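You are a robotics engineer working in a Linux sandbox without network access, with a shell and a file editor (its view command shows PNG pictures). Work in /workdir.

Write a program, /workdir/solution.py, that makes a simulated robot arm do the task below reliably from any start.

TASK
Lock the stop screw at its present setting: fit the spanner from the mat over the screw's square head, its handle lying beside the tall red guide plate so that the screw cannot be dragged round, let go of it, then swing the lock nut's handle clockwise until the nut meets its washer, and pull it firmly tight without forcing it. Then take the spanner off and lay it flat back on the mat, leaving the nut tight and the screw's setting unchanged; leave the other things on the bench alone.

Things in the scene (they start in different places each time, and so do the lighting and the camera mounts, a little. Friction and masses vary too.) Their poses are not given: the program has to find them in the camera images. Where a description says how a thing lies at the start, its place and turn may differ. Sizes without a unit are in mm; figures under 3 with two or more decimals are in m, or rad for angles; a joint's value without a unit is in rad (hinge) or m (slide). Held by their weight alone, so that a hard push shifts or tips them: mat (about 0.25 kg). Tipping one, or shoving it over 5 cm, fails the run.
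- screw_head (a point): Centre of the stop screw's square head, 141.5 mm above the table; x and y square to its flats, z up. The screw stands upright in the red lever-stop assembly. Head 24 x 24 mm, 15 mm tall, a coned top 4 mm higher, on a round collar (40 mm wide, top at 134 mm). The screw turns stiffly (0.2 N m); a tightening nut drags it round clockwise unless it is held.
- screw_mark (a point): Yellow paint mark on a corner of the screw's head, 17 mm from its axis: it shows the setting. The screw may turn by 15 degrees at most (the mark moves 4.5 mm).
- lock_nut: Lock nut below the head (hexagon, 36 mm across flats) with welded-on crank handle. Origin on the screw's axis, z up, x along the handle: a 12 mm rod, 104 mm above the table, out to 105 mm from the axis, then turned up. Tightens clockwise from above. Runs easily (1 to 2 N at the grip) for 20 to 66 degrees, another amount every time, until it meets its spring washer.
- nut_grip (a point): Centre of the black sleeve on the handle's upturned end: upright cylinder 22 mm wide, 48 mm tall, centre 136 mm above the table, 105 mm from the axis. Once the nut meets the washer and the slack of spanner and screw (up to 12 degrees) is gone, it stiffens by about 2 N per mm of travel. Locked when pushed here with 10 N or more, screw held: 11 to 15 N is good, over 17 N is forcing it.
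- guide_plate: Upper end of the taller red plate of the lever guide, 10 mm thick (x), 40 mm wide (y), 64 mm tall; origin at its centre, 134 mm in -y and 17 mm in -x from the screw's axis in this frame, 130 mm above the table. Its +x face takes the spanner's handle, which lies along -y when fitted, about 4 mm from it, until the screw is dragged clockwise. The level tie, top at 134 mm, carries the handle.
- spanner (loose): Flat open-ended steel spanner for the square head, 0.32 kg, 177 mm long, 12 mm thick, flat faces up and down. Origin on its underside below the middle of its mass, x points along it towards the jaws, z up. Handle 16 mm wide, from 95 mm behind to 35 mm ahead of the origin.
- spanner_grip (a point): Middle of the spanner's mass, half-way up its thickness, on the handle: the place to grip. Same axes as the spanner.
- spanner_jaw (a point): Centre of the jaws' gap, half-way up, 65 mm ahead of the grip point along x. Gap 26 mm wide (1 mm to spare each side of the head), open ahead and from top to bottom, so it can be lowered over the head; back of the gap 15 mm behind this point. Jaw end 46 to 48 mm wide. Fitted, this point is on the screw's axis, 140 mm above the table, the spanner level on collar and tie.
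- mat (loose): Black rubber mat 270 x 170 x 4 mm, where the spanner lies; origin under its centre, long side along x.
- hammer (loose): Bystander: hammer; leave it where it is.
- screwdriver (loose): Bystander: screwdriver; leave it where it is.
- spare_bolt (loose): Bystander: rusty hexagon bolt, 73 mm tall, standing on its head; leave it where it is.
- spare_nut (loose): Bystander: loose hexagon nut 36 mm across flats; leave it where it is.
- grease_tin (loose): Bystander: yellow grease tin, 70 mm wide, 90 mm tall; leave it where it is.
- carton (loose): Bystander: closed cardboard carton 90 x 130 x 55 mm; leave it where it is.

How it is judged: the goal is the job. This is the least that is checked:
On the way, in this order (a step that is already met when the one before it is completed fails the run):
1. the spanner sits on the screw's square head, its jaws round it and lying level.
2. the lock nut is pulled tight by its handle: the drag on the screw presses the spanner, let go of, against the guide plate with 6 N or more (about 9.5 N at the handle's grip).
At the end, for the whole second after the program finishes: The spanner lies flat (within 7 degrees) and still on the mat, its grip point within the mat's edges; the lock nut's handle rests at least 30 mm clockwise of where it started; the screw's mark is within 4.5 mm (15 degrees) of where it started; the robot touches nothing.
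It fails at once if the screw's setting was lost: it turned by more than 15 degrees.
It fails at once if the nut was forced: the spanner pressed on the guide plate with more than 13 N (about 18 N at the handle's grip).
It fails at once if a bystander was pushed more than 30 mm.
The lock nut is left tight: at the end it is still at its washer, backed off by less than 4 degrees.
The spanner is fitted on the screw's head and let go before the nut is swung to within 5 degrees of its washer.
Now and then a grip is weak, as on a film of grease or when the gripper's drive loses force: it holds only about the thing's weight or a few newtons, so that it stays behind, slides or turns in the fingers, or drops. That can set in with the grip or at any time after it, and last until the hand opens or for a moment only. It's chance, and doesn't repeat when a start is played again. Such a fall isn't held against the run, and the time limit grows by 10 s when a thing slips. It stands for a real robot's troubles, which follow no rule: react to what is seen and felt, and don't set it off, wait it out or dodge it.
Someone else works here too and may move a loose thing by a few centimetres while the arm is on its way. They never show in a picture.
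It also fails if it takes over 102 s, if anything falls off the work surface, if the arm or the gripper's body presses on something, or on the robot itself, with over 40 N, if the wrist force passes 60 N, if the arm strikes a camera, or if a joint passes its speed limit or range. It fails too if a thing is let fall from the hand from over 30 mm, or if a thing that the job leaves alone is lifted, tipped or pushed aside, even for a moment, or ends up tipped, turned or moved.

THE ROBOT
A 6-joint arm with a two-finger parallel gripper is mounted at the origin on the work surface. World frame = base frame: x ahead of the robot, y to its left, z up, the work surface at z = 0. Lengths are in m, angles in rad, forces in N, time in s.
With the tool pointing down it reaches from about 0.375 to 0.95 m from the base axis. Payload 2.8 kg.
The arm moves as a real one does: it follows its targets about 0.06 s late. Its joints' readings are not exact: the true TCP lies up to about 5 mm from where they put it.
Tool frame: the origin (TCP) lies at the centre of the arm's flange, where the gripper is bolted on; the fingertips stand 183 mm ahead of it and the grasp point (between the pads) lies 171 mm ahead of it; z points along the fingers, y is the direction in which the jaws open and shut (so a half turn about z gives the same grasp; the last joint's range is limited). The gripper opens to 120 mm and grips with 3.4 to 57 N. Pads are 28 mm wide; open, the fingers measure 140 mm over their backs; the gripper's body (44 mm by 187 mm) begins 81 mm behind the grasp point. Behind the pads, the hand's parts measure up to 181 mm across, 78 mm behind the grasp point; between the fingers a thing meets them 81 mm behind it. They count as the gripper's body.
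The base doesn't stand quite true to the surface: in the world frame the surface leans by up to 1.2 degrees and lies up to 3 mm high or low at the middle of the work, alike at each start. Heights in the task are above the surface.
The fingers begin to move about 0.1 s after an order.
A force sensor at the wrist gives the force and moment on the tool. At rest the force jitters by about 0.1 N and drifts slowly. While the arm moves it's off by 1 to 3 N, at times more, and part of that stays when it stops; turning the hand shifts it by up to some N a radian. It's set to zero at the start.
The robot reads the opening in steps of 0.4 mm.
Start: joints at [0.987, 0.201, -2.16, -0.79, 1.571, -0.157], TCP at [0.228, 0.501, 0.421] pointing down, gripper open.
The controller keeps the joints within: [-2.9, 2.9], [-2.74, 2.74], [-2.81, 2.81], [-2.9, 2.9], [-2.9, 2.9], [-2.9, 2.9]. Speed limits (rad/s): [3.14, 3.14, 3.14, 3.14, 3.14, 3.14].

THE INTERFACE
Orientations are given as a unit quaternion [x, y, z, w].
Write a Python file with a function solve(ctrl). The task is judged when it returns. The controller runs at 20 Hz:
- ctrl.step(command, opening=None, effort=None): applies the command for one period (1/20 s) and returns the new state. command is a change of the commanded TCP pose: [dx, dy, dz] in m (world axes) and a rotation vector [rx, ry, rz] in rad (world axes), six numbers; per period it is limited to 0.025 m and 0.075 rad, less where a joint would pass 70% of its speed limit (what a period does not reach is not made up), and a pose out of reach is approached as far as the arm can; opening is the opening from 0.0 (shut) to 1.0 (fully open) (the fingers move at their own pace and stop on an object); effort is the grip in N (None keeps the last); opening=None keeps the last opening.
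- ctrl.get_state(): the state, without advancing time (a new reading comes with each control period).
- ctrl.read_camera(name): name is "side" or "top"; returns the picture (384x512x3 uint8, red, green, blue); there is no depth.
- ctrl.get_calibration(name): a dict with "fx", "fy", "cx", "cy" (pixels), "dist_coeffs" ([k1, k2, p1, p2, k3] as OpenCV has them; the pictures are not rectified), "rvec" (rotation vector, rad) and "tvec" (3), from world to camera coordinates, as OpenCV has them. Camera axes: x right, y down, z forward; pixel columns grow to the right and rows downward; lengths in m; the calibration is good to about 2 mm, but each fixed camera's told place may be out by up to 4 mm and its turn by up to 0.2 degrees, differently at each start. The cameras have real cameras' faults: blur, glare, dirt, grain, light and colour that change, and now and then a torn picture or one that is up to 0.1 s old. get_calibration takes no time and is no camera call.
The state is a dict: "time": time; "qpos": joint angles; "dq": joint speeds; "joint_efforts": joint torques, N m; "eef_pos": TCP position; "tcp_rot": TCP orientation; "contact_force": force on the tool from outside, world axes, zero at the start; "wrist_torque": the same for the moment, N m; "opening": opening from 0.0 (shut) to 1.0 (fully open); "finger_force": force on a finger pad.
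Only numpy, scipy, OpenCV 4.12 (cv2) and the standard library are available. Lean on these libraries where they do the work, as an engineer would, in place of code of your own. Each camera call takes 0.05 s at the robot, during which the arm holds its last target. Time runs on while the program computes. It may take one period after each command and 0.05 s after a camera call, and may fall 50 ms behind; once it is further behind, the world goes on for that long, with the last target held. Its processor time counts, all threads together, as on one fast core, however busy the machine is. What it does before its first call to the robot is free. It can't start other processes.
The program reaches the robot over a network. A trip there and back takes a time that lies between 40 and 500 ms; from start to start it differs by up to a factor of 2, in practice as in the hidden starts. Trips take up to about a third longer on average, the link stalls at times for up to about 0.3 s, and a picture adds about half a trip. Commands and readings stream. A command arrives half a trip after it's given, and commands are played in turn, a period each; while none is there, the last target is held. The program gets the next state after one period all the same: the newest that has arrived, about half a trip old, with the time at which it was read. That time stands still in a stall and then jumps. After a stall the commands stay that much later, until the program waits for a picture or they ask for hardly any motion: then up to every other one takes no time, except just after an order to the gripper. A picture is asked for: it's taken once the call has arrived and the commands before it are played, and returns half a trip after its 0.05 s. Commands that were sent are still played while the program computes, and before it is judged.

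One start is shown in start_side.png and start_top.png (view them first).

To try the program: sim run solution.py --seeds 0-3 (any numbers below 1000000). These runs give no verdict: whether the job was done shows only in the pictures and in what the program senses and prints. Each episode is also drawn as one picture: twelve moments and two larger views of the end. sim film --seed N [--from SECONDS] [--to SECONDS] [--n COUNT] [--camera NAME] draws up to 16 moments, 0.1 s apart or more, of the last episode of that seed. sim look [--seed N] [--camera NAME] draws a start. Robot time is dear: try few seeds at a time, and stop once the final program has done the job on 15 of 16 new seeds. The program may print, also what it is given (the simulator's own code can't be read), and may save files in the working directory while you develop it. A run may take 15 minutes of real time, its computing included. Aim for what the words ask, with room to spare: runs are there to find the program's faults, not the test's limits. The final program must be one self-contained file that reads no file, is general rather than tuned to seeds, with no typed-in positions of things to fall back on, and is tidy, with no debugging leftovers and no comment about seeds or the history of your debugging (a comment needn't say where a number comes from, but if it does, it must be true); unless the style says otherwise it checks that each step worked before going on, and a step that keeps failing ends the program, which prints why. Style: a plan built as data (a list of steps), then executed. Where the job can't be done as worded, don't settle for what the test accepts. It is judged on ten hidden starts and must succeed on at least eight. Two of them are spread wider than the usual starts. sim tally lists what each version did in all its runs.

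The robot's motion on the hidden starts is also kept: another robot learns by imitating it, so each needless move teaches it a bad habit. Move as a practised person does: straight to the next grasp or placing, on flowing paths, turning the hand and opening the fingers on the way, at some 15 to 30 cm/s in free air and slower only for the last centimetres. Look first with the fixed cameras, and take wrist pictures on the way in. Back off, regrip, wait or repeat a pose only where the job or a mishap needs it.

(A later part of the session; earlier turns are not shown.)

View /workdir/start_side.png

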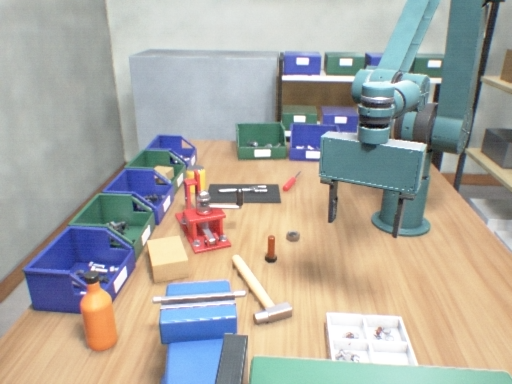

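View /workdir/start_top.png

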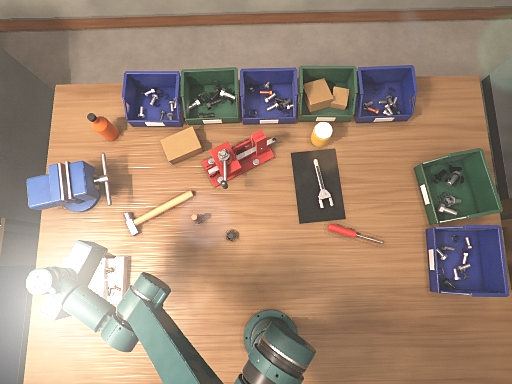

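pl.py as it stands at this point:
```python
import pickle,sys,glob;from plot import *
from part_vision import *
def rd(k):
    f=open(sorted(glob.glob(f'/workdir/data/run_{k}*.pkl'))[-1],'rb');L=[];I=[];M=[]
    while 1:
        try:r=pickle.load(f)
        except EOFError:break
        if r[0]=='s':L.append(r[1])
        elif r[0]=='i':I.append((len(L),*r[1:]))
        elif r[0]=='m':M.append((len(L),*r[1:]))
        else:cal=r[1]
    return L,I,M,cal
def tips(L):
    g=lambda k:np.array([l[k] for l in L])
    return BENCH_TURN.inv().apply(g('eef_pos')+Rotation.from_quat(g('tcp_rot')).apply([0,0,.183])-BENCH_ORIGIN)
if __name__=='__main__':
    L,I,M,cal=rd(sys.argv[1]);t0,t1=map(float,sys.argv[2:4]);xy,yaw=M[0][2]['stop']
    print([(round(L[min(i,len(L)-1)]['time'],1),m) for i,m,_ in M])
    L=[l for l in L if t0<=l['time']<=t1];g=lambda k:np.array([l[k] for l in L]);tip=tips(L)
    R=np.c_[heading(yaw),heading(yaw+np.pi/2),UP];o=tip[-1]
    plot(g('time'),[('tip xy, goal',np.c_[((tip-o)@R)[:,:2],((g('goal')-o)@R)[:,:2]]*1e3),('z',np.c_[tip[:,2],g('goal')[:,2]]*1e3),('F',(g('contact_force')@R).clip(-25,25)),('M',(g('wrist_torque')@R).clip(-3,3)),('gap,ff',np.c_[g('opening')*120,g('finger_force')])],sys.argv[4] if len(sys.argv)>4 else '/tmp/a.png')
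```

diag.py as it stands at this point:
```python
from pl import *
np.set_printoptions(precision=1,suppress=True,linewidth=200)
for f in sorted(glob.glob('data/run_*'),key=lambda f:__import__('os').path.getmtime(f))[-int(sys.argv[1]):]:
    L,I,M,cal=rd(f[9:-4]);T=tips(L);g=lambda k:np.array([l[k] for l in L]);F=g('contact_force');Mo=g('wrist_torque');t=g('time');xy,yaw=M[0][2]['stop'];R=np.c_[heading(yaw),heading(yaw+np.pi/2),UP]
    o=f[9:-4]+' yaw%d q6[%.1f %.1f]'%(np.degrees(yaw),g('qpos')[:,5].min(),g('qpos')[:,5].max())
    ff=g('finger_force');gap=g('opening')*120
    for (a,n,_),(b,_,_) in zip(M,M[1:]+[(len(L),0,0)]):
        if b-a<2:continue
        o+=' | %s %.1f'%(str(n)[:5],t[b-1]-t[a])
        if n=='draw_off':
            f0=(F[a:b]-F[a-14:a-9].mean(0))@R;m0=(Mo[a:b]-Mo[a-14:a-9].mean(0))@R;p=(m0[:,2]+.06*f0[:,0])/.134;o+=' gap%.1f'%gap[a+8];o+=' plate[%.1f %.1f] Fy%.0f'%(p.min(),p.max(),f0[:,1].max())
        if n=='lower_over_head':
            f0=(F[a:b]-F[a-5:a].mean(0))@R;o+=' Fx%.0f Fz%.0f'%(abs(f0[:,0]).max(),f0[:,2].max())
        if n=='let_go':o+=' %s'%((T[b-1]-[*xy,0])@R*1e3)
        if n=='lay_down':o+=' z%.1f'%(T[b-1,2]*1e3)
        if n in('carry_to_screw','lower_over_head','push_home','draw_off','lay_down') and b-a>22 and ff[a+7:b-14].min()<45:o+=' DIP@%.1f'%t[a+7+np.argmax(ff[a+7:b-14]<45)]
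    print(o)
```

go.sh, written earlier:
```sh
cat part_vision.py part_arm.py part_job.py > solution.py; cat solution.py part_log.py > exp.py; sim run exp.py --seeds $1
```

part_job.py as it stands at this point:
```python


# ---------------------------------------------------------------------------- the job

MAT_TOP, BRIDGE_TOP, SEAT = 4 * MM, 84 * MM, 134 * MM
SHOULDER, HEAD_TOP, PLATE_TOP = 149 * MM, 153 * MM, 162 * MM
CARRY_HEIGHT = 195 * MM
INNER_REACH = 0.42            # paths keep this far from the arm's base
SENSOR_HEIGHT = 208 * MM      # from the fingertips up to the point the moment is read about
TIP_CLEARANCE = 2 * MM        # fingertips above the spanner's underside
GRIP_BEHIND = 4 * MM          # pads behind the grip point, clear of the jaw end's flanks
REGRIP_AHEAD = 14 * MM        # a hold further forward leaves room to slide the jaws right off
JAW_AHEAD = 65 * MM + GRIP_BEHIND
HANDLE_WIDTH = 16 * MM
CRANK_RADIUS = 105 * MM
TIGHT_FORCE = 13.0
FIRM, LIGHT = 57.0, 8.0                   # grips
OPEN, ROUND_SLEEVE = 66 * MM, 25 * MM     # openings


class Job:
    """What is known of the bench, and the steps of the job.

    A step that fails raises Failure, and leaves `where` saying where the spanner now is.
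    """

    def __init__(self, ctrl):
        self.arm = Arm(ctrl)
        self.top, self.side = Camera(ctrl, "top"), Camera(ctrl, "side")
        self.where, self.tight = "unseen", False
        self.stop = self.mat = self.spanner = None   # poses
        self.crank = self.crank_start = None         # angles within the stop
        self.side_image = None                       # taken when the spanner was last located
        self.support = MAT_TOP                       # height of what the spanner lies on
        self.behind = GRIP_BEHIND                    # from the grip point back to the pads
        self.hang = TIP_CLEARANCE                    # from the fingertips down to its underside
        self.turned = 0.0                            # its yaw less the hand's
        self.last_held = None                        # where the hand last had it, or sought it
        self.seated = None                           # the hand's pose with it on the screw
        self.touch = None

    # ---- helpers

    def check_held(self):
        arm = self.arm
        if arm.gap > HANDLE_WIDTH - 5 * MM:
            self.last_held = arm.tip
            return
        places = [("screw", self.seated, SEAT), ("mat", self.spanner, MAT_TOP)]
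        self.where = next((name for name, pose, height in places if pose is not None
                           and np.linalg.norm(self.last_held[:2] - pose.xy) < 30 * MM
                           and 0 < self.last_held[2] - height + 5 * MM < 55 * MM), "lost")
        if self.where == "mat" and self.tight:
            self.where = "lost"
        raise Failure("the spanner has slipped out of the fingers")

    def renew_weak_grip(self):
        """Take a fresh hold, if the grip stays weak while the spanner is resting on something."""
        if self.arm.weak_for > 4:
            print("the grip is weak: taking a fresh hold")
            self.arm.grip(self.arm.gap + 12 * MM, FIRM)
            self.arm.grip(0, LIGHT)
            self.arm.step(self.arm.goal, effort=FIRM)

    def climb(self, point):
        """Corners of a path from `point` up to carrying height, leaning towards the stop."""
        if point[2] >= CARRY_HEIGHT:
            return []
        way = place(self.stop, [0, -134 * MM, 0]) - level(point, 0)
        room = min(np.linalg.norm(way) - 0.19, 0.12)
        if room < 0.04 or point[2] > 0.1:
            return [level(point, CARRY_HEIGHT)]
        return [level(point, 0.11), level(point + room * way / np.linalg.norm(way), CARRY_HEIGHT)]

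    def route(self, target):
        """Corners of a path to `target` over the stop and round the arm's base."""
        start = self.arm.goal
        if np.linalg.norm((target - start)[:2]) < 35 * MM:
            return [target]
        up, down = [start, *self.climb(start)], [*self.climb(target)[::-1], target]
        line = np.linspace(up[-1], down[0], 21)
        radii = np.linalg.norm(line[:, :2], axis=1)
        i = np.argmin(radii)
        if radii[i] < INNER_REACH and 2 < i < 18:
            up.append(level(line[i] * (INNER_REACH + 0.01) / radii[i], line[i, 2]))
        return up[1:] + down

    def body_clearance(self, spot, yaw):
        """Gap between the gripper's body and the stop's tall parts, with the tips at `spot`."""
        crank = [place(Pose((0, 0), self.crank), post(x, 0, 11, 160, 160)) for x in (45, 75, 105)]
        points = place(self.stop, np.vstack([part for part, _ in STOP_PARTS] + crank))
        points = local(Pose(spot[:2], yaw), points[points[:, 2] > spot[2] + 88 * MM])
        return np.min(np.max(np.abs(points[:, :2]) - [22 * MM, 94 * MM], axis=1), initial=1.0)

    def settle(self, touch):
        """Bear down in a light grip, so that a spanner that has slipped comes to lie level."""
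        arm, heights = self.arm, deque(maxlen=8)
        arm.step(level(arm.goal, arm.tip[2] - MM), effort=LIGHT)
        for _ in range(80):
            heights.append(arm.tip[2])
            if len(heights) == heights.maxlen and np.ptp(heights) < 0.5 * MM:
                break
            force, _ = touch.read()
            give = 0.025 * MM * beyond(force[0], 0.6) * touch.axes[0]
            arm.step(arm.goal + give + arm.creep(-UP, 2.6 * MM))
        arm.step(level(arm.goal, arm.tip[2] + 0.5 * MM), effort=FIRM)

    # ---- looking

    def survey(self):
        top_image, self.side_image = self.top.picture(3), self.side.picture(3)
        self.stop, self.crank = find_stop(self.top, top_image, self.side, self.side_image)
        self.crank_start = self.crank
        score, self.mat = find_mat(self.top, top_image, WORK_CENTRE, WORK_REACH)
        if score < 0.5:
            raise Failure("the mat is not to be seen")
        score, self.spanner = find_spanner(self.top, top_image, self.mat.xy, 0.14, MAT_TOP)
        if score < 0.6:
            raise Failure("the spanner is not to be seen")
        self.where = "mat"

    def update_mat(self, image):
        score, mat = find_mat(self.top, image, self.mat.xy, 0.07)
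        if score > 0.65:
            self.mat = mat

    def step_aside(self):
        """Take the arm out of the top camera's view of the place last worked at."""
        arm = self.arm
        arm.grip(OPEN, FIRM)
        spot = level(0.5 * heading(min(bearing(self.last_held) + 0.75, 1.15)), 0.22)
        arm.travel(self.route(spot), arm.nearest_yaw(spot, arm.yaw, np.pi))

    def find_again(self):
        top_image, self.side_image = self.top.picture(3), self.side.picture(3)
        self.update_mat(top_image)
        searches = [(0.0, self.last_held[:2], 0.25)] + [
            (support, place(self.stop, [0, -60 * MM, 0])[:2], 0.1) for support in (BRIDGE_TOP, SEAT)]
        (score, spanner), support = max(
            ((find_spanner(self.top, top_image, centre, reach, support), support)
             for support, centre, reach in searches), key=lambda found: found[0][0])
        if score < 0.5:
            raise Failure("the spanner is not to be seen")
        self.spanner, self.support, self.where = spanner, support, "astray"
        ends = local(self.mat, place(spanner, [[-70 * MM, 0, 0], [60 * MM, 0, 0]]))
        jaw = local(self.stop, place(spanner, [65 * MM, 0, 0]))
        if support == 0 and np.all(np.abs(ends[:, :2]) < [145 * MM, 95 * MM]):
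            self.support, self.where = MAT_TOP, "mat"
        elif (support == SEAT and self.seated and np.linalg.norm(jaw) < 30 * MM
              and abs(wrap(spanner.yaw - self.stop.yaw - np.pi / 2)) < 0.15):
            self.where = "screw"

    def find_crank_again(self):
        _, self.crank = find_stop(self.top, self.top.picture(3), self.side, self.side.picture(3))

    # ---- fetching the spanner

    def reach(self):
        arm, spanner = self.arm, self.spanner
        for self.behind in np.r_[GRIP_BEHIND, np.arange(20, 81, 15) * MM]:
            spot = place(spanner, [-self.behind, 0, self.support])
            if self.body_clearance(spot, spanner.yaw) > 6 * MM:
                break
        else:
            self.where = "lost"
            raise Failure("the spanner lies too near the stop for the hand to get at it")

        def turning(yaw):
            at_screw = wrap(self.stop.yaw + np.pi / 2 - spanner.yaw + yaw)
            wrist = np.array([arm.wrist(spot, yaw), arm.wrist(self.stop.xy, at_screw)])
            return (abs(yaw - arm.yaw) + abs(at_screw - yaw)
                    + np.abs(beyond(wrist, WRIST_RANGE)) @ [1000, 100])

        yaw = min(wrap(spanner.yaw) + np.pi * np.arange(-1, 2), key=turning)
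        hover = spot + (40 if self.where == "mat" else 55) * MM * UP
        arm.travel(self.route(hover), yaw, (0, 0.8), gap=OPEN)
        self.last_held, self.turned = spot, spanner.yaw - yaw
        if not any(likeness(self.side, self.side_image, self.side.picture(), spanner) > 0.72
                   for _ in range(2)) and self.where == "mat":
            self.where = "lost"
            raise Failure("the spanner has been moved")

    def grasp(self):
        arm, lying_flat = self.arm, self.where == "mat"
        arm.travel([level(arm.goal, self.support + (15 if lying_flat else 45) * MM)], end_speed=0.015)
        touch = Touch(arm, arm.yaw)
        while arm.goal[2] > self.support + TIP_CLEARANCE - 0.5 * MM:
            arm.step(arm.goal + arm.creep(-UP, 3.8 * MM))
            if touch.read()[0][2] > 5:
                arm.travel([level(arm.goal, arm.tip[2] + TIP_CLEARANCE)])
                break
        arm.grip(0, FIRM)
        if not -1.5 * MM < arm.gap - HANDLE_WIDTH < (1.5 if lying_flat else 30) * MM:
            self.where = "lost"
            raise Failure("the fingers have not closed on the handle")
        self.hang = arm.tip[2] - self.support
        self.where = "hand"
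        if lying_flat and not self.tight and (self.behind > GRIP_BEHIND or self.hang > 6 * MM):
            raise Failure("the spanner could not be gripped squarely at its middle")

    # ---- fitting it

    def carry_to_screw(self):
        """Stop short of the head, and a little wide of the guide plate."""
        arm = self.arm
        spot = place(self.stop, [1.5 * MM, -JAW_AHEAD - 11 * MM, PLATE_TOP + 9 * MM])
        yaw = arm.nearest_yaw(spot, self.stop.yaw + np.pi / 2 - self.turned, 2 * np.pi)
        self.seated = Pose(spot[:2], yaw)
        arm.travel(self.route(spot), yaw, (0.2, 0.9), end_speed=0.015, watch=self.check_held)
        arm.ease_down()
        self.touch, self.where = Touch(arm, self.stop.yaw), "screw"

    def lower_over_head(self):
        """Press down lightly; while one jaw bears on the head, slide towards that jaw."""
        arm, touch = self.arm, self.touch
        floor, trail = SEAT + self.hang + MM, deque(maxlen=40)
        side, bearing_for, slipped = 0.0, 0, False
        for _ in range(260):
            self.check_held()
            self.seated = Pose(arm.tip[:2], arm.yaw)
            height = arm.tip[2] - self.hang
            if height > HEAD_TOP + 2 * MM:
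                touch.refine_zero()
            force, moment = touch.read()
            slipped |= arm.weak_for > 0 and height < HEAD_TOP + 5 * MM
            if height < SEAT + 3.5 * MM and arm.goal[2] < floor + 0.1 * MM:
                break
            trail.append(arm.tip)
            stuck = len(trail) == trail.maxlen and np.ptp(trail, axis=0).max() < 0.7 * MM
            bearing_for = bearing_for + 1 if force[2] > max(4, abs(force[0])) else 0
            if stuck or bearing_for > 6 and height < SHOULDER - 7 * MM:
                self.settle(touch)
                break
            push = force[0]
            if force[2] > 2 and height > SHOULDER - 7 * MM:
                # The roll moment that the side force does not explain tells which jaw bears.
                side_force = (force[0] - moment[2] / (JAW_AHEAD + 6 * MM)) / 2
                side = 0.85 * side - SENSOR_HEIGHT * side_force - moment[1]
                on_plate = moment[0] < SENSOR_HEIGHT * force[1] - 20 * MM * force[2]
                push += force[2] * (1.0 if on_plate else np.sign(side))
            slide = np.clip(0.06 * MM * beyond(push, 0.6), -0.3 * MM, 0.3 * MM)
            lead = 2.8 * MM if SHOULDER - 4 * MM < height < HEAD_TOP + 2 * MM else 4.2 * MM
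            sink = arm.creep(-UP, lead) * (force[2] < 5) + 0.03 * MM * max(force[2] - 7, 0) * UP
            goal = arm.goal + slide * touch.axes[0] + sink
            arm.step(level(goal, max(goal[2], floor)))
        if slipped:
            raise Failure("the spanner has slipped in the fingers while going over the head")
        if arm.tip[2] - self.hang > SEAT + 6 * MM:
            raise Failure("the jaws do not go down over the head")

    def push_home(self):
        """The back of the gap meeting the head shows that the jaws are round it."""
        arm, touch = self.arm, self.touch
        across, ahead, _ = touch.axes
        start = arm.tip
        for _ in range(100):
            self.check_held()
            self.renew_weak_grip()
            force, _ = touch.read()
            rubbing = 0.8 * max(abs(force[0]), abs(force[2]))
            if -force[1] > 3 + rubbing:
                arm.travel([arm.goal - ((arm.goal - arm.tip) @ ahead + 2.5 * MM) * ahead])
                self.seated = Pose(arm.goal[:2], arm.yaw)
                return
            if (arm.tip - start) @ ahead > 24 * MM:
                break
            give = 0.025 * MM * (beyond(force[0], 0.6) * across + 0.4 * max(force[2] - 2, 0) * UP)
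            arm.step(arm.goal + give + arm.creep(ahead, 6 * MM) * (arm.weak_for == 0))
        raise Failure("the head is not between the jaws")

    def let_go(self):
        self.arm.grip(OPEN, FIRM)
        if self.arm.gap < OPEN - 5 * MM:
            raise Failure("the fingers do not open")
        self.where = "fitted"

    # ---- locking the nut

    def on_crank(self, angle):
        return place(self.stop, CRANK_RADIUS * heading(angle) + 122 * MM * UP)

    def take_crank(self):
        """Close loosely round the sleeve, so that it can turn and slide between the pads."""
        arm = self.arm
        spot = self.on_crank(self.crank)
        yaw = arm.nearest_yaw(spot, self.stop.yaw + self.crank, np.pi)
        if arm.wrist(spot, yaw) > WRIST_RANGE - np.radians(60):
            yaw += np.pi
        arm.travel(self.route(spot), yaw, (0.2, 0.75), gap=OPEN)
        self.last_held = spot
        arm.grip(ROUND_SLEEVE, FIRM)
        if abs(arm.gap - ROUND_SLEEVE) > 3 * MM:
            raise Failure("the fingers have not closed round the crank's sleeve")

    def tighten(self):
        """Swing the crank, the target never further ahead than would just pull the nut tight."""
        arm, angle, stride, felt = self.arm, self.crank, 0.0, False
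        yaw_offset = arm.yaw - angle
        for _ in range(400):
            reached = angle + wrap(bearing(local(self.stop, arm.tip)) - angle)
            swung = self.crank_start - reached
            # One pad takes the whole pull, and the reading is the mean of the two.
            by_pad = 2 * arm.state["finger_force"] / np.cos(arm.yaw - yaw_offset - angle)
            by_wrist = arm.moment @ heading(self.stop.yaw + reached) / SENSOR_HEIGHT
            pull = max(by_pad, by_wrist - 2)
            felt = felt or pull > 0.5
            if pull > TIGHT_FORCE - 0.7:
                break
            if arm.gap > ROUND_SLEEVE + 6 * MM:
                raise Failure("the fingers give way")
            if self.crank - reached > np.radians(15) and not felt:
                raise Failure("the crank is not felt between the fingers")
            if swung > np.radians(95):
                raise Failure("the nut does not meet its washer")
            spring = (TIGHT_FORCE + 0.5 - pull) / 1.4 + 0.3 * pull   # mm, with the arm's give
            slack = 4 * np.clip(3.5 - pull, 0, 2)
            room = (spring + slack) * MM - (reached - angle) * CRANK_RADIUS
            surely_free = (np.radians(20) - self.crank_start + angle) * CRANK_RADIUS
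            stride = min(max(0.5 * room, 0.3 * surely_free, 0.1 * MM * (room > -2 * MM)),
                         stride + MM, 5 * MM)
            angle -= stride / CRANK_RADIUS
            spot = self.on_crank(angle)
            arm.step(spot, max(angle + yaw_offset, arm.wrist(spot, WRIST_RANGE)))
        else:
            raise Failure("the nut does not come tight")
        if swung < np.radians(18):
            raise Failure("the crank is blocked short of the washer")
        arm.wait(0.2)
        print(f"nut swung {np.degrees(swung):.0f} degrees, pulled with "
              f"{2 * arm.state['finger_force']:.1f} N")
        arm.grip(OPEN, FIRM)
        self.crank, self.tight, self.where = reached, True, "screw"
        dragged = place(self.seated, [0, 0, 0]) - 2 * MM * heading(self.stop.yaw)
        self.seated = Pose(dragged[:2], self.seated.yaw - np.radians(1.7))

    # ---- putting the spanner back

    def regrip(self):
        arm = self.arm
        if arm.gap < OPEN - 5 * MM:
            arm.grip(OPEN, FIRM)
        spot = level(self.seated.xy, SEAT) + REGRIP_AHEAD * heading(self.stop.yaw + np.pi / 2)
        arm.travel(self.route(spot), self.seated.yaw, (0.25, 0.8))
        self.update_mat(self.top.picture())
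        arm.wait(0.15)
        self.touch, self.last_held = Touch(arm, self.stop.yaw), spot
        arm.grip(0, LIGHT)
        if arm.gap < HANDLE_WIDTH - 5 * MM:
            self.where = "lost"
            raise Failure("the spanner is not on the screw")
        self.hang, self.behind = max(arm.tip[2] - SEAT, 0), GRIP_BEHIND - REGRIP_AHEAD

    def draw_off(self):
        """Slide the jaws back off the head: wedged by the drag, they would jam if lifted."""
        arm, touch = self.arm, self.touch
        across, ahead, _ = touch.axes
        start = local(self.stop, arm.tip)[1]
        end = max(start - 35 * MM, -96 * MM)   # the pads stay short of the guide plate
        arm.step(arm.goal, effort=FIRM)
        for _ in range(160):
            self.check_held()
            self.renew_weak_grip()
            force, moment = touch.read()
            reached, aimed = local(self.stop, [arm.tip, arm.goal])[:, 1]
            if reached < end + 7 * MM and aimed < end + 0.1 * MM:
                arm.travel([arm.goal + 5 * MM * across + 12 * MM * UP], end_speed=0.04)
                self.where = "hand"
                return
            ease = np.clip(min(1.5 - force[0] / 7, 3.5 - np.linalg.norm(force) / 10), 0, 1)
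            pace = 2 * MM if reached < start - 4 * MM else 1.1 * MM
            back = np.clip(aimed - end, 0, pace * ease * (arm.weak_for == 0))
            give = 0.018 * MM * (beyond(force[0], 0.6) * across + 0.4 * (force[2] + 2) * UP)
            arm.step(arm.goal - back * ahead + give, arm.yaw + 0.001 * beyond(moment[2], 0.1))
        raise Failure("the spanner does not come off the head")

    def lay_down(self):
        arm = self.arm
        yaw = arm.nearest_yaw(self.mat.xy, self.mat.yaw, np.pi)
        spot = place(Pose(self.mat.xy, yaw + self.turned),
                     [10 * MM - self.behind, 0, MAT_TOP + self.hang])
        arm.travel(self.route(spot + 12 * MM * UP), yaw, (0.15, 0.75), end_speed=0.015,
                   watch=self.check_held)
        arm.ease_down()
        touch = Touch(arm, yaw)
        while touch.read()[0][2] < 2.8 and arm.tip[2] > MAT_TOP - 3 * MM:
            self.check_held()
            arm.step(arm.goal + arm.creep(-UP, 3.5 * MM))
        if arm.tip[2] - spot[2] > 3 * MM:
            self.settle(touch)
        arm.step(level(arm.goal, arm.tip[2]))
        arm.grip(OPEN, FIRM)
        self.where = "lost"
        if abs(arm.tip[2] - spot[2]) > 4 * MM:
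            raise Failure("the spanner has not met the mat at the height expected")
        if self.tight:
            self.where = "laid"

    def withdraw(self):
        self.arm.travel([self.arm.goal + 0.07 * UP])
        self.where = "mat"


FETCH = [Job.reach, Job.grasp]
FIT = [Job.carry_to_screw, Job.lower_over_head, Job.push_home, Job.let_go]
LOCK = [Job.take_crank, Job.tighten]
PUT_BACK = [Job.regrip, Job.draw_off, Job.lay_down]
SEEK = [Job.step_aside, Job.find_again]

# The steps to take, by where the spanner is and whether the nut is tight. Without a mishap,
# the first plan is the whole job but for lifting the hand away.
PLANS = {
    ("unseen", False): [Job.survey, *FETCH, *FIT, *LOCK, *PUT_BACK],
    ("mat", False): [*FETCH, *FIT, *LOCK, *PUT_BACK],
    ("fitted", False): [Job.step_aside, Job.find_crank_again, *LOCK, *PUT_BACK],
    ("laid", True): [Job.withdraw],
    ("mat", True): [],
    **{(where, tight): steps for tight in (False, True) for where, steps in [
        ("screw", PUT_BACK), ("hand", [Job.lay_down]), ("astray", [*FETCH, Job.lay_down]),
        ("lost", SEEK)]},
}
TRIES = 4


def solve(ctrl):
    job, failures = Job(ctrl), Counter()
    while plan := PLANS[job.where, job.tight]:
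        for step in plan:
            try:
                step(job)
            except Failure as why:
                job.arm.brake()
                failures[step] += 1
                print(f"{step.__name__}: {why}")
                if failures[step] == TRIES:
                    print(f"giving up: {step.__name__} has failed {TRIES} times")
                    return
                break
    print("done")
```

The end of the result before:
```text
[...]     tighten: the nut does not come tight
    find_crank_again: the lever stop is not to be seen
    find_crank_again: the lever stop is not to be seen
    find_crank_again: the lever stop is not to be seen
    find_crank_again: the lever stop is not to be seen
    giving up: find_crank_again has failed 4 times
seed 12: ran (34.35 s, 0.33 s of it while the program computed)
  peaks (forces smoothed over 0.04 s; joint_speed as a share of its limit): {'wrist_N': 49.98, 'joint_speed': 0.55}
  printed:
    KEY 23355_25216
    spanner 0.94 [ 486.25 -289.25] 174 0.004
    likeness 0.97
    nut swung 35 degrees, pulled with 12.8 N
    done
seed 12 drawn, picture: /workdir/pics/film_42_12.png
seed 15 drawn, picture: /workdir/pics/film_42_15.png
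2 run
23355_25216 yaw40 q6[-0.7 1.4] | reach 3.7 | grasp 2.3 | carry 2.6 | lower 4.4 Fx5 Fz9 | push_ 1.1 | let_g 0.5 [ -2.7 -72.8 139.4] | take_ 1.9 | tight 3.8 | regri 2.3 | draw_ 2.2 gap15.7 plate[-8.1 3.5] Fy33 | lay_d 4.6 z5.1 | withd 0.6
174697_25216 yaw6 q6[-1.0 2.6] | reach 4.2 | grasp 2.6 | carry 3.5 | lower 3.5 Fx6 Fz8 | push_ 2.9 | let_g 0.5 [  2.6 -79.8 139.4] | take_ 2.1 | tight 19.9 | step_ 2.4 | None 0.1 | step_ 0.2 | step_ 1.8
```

```bash
cd /workdir; python3 pl.py 174697_ 15 30 /tmp/a.png; python3 pl.py 23355_ 24 28 /tmp/b.png
```

View /tmp/a.png

View /tmp/b.png

View /workdir/pics/film_42_15.png

```text
[(1.8, 'reach'), (6.3, 'grasp'), (9.0, 'carry_to_screw'), (12.6, 'lower_over_head'), (16.1, 'push_home'), (19.0, 'let_go'), (19.6, 'take_crank'), (21.7, 'tighten'), (41.7, 'step_aside'), (45.7, None), (45.7, 'step_aside'), (47.5, None), (47.5, 'step_aside')]
[(1.7, 'reach'), (5.9, 'grasp'), (8.2, 'carry_to_screw'), (10.8, 'lower_over_head'), (15.3, 'push_home'), (16.4, 'let_go'), (17.0, 'take_crank'), (19.0, 'tighten'), (22.8, 'regrip'), (25.2, 'draw_off'), (27.5, 'lay_down'), (32.2, 'withdraw')]
```

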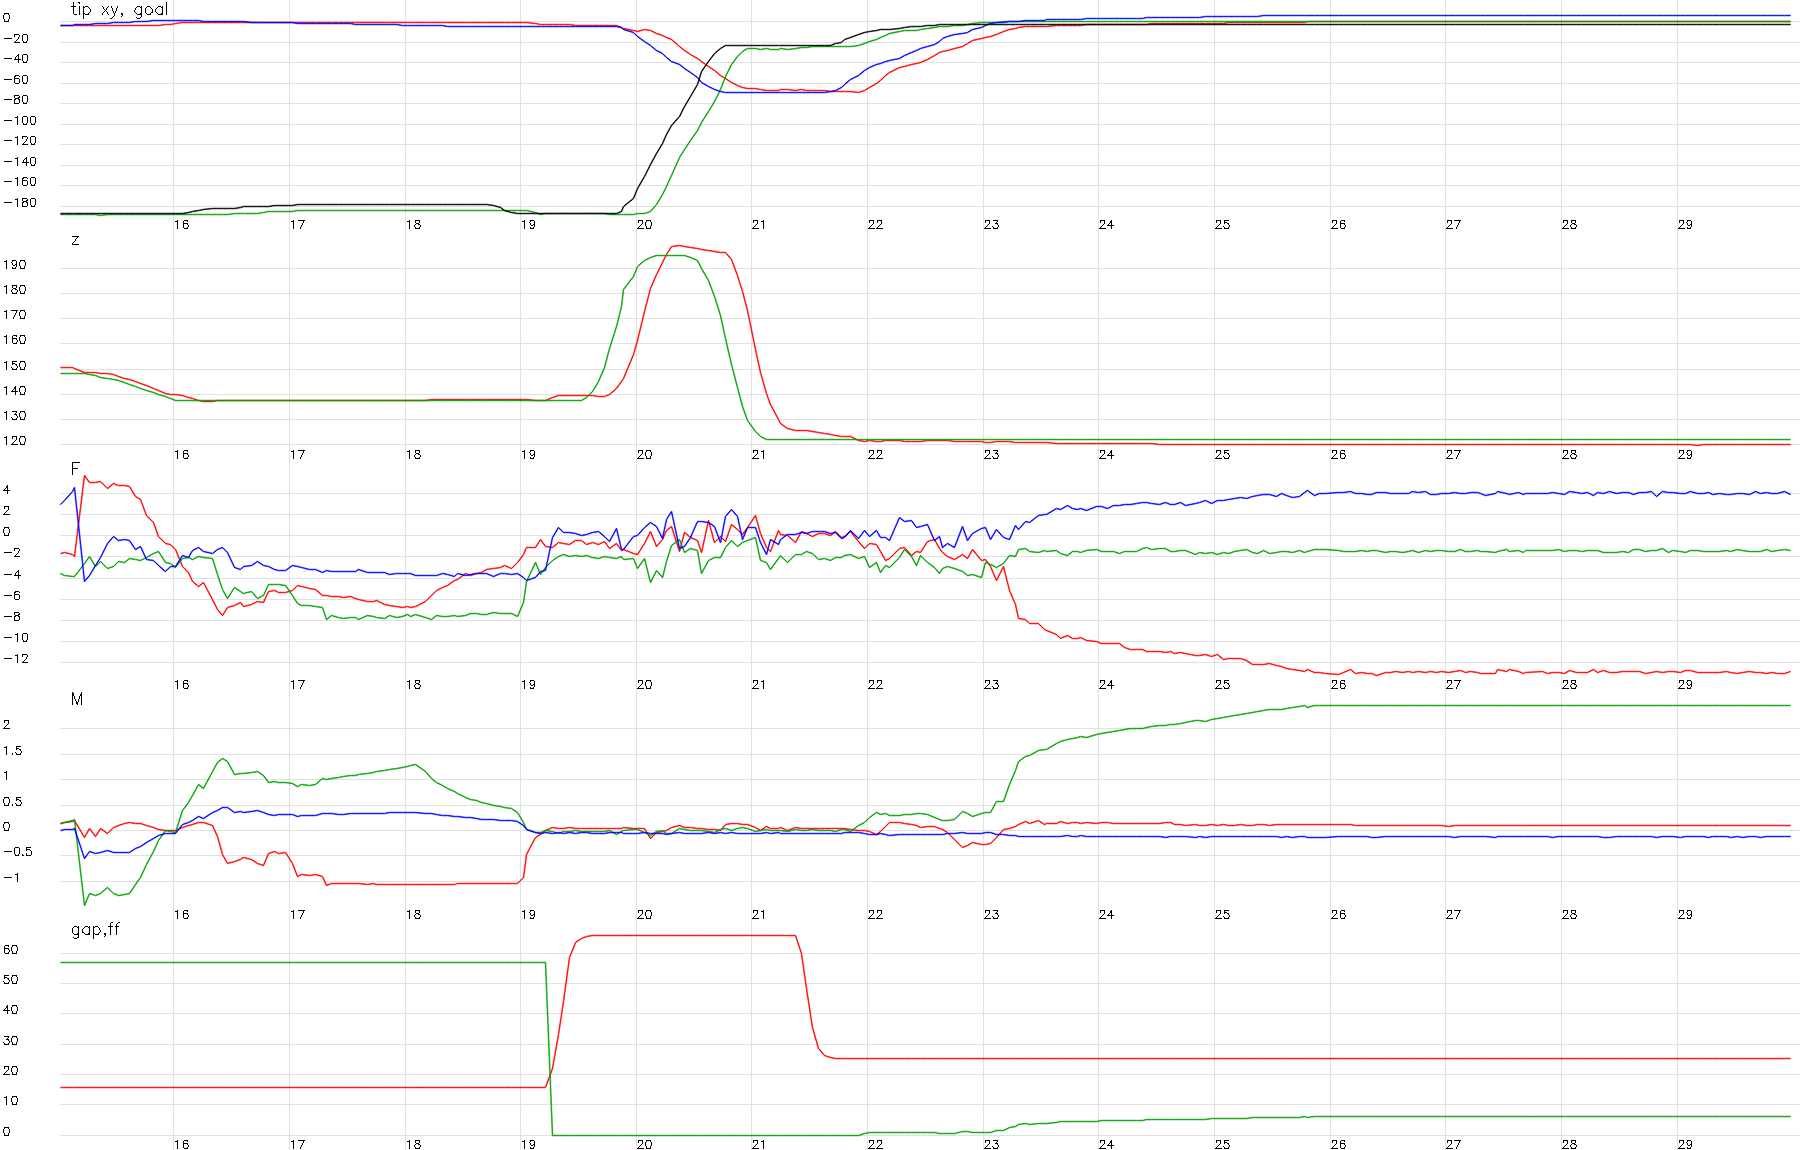

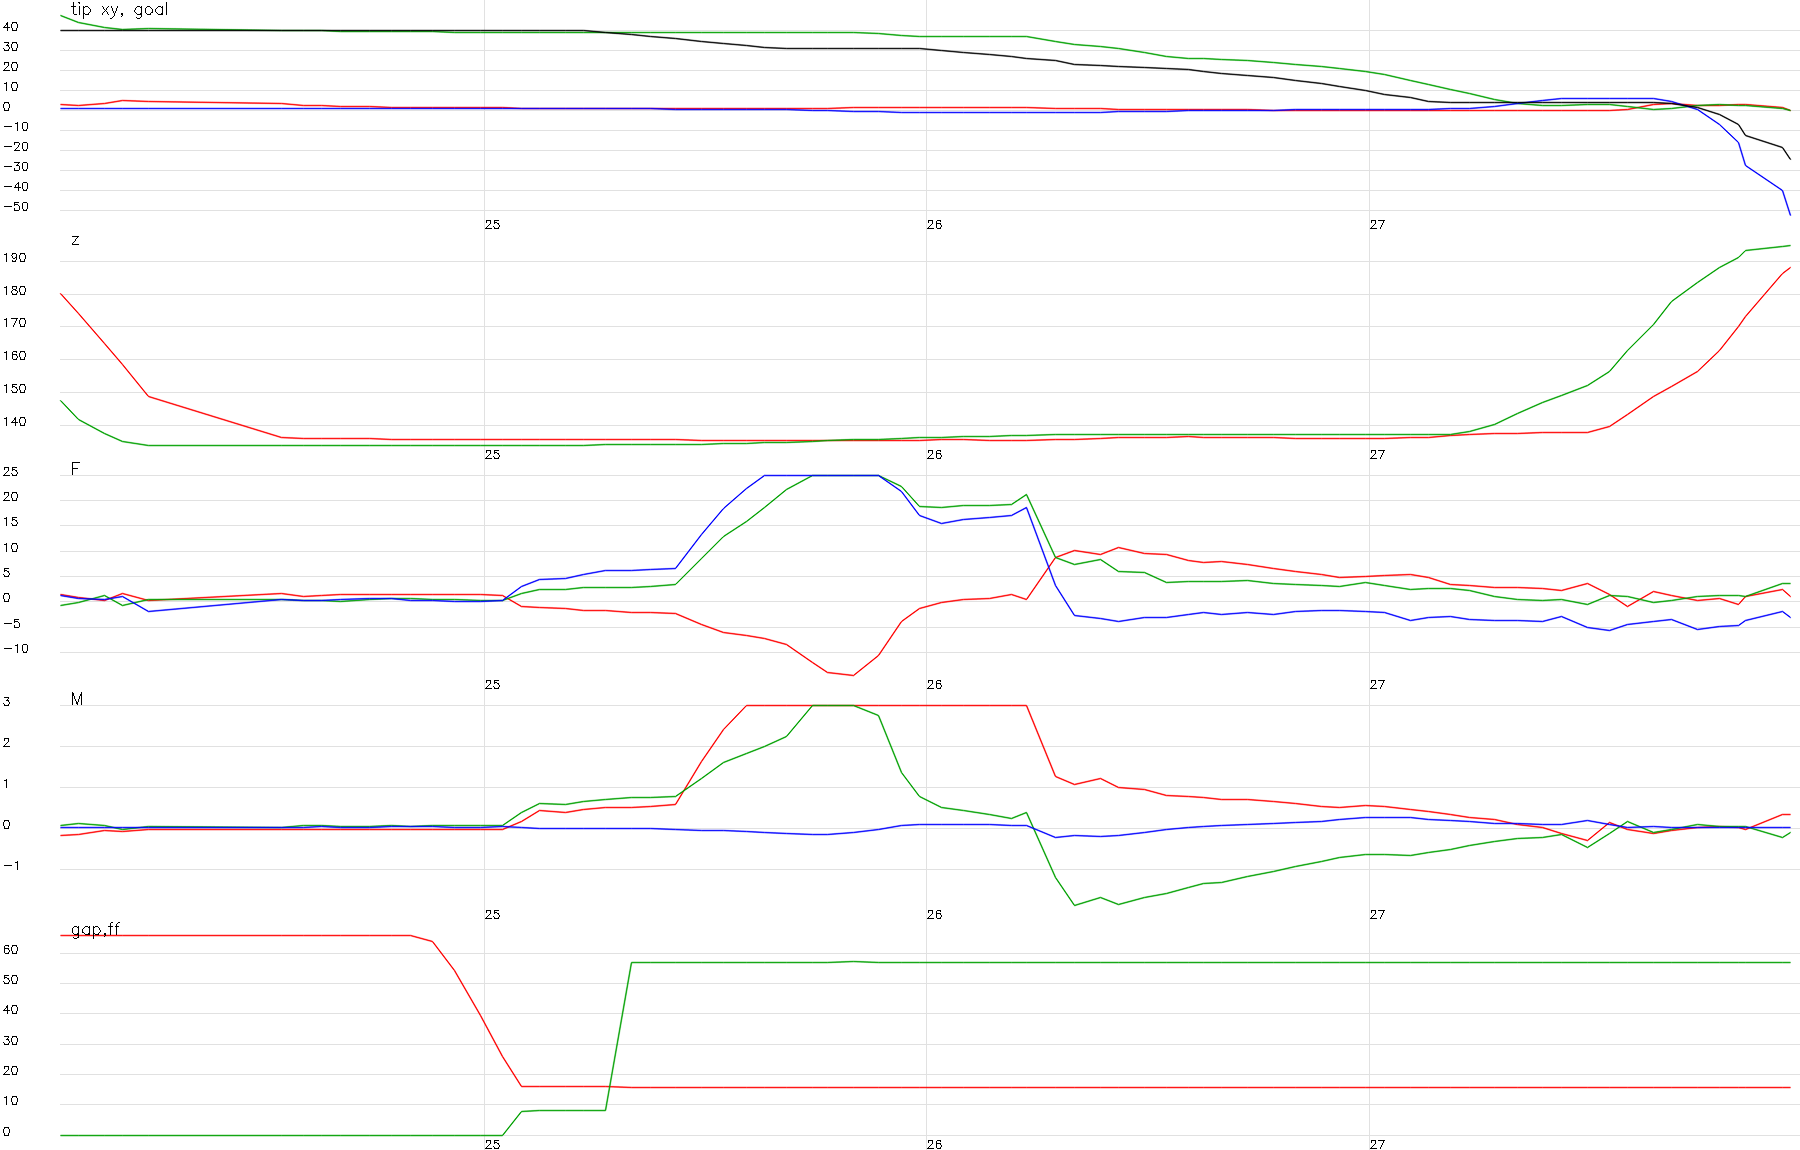

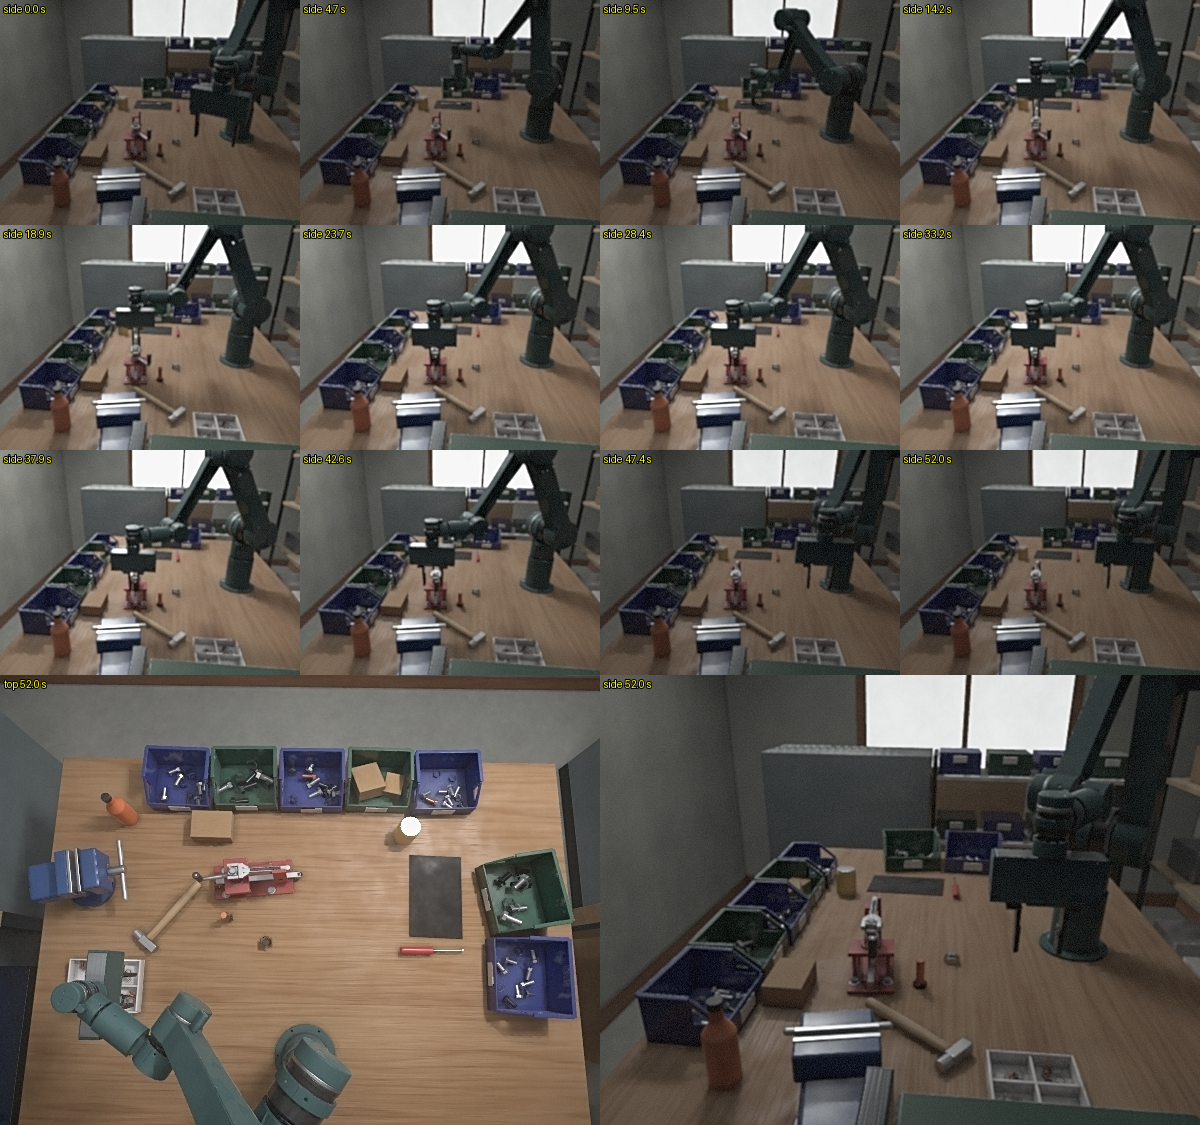

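```bash
cd /workdir; python3 - <<'E'
s=open('part_job.py').read()
def cut(a,b,new):
    global s
    i=s.index(a);j=s.index(b,i);s=s[:i]+new+s[j:]
def rep(a,b):
    global s
    assert a in s,a
    s=s.replace(a,b)
rep("0.1 * MM * (room > -2 * MM)),\n                         stride + MM, 5 * MM)","0.16 * MM), stride + MM, 5 * MM)")
rep("/ 1.4 + 0.3 * pull","/ 1.4 + 0.35 * pull")
rep("pull > TIGHT_FORCE - 0.7","pull > TIGHT_FORCE - 0.8")
cut("    def find_crank_again","    # ---- fetching","")
rep("[Job.step_aside, Job.find_crank_again, *LOCK, *PUT_BACK]","[Job.let_go, *LOCK, *PUT_BACK]")
rep("""        arm, angle, stride, felt = self.arm, self.crank, 0.0, False
        yaw_offset = arm.yaw - angle
""","""        arm, angle, stride = self.arm, self.crank, 0.0
        yaw_offset = arm.yaw - angle
""")
rep("""            felt = felt or pull > 0.5
""","""            if pull > 0.5:
                self.crank = reached + (arm.gap - ROUND_SLEEVE) / 2 / CRANK_RADIUS
""")
rep("np.radians(15) and not felt:","np.radians(15):")
rep("self.crank, self.tight, self.where = reached, True, \"screw\"","self.tight, self.where = True, \"screw\"")
rep("arm.creep(ahead, 6 * MM)","arm.creep(ahead, 7 * MM)")
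rep("""        arm.step(arm.goal, effort=FIRM)
        for _ in range(160):""","""        # The arm is stiff outwards and down: a level pull outwards would bear hard on the seat.
        way = -ahead + 0.75 * max(-ahead @ heading(bearing(arm.tip)), 0) * UP
        arm.step(arm.goal, effort=FIRM)
        for _ in range(160):""")
rep("arm.goal - back * ahead + give","arm.goal + back * way + give")
rep("3.5 - np.linalg.norm(force) / 10","3.2 - np.linalg.norm(force) / 10")
rep("pace = 2 * MM if reached < start - 4 * MM else 1.1 * MM","pace = 2 * MM if reached < start - 4 * MM else MM")
open('part_job.py','w').write(s)
E
bash go.sh 12,16-20; python3 diag.py 6
```

```text
seed 12: ran (34.35 s, 0.34 s of it while the program computed)
  peaks (forces smoothed over 0.04 s; joint_speed as a share of its limit): {'wrist_N': 43.22, 'joint_speed': 0.55}
  printed:
    KEY 23355_25299
    spanner 0.94 [ 486.25 -289.25] 174 0.004
    likeness 0.97
    nut swung 35 degrees, pulled with 12.9 N
    done
seed 16: ran (33.27 s, 0.34 s of it while the program computed)
  peaks (forces smoothed over 0.04 s; joint_speed as a share of its limit): {'wrist_N': 25.35, 'joint_speed': 0.52}
  printed:
    KEY 301346_25300
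    spanner 0.91 [ 552.25 -267.25] 181 0.004
    likeness 0.97
    nut swung 49 degrees, pulled with 12.5 N
    done
seed 17: ran (33.07 s, 0.3 s of it while the program computed)
  peaks (forces smoothed over 0.04 s; joint_speed as a share of its limit): {'wrist_N': 24.15, 'joint_speed': 0.55}
  printed:
    KEY 200109_25300
    spanner 0.89 [ 426.75 -322.75] 163 0.004
    likeness 0.87
    nut swung 35 degrees, pulled with 12.9 N
    done
seed 18: ran (41.38 s, 0.33 s of it while the program computed)
  peaks (forces smoothed over 0.04 s; joint_speed as a share of its limit): {'wrist_N': 23.11, 'joint_speed': 0.52}
  printed:
    KEY 119965_25300
    spanner 0.97 [ 522.25 -255.75] 206 0.004
    likeness 0.98
    nut swung 42 degrees, pulled with 12.8 N
    done
seed 19: ran (39.04 s, 0.93 s of it while the program computed)
  peaks (forces smoothed over 0.04 s; joint_speed as a share of its limit): {'wrist_N': 31.88, 'joint_speed': 0.53}
  printed:
    KEY 20565_25324
    spanner 0.94 [ 467.75 -394.25] 166 0.004
    likeness 0.98
    nut swung 70 degrees, pulled with 12.8 N
    lay_down: the spanner has not met the mat at the height expected
    spanner 0.94 [ 479.58 -391.79] 7 0.0
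    spanner 0.45 [570.49 -74.15] 81 0.084
    spanner 0.50 [582.99 -18.15] 261 0.134
    done
seed 20: ran (36.48 s, 0.34 s of it while the program computed)
  peaks (forces smoothed over 0.04 s; joint_speed as a share of its limit): {'wrist_N': 27.45, 'joint_speed': 0.36}
  printed:
    KEY 113166_25326
    spanner 0.89 [ 467.75 -429.75] 349 0.004
    likeness 0.90
    nut swung 79 degrees, pulled with 12.6 N
    done
seed 12 drawn, picture: /workdir/pics/film_48_12.png
seed 16 drawn, picture: /workdir/pics/film_48_16.png
seed 17 drawn, picture: /workdir/pics/film_48_17.png
seed 18 drawn, picture: /workdir/pics/film_48_18.png
seed 19 drawn, picture: /workdir/pics/film_48_19.png
seed 20 drawn, picture: /workdir/pics/film_48_20.png
6 run
200109_25300 yaw0 q6[-0.5 2.4] | reach 3.9 | grasp 2.5 | carry 2.8 | lower 3.4 Fx5 Fz8 | push_ 1.2 | let_g 0.5 [  7.8 -70.  139.9] | take_ 2.1 | tight 2.8 | regri 2.4 | draw_ 1.8 gap15.7 plate[-4.9 2.6] Fy21 | lay_d 5.1 z5.1 | withd 0.6
23355_25299 yaw40 q6[-0.7 1.4] | reach 3.8 | grasp 2.3 | carry 2.6 | lower 4.5 Fx5 Fz9 | push_ 0.9 | let_g 0.5 [ -3.2 -73.  139.6] | take_ 1.9 | tight 3.3 | regri 2.4 | draw_ 2.9 gap15.7 plate[-6.0 4.2] Fy32 | lay_d 4.6 z5.4 | withd 0.6
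301346_25300 yaw2 q6[-0.6 1.8] | reach 3.8 | grasp 2.2 | carry 2.8 | lower 3.6 Fx9 Fz9 | push_ 1.2 | let_g 0.5 [  2.2 -67.9 138.4] | take_ 2.0 | tight 4.3 | regri 2.3 | draw_ 1.8 gap15.7 plate[-5.9 7.9] Fy20 | lay_d 4.5 z5.3 | withd 0.6
119965_25300 yaw-25 q6[-1.4 2.6] | reach 3.6 | grasp 2.4 | carry 3.5 | lower 3.9 Fx6 Fz10 | push_ 1.3 | let_g 0.5 [  3.7 -77.8 138.7] | take_ 4.4 | tight 4.0 | regri 4.3 | draw_ 3.9 gap15.7 plate[-5.8 4.4] Fy23 | lay_d 4.6 z4.8 | withd 0.6
113166_25326 yaw-16 q6[-2.8 -0.2] | reach 4.2 | grasp 2.5 | carry 2.9 | lower 3.4 Fx4 Fz8 | push_ 1.1 | let_g 0.4 [  2.5 -62.1 138.6] | take_ 2.5 | tight 5.0 | regri 2.4 | draw_ 2.6 gap15.7 plate[-3.0 0.8] Fy24 | lay_d 4.8 z6.5 | withd 0.6
20565_25324 yaw-4 q6[-0.6 2.2] | reach 4.1 | grasp 2.3 | carry 2.8 | lower 3.7 Fx7 Fz7 | push_ 0.7 | let_g 0.5 [  3.2 -81.9 139.8] | take_ 2.6 | tight 4.4 | regri 2.5 | draw_ 1.9 gap15.7 plate[-3.9 6.7] Fy26 | lay_d 4.3 z12.3 DIP@29.5 | step_ 3.2
```

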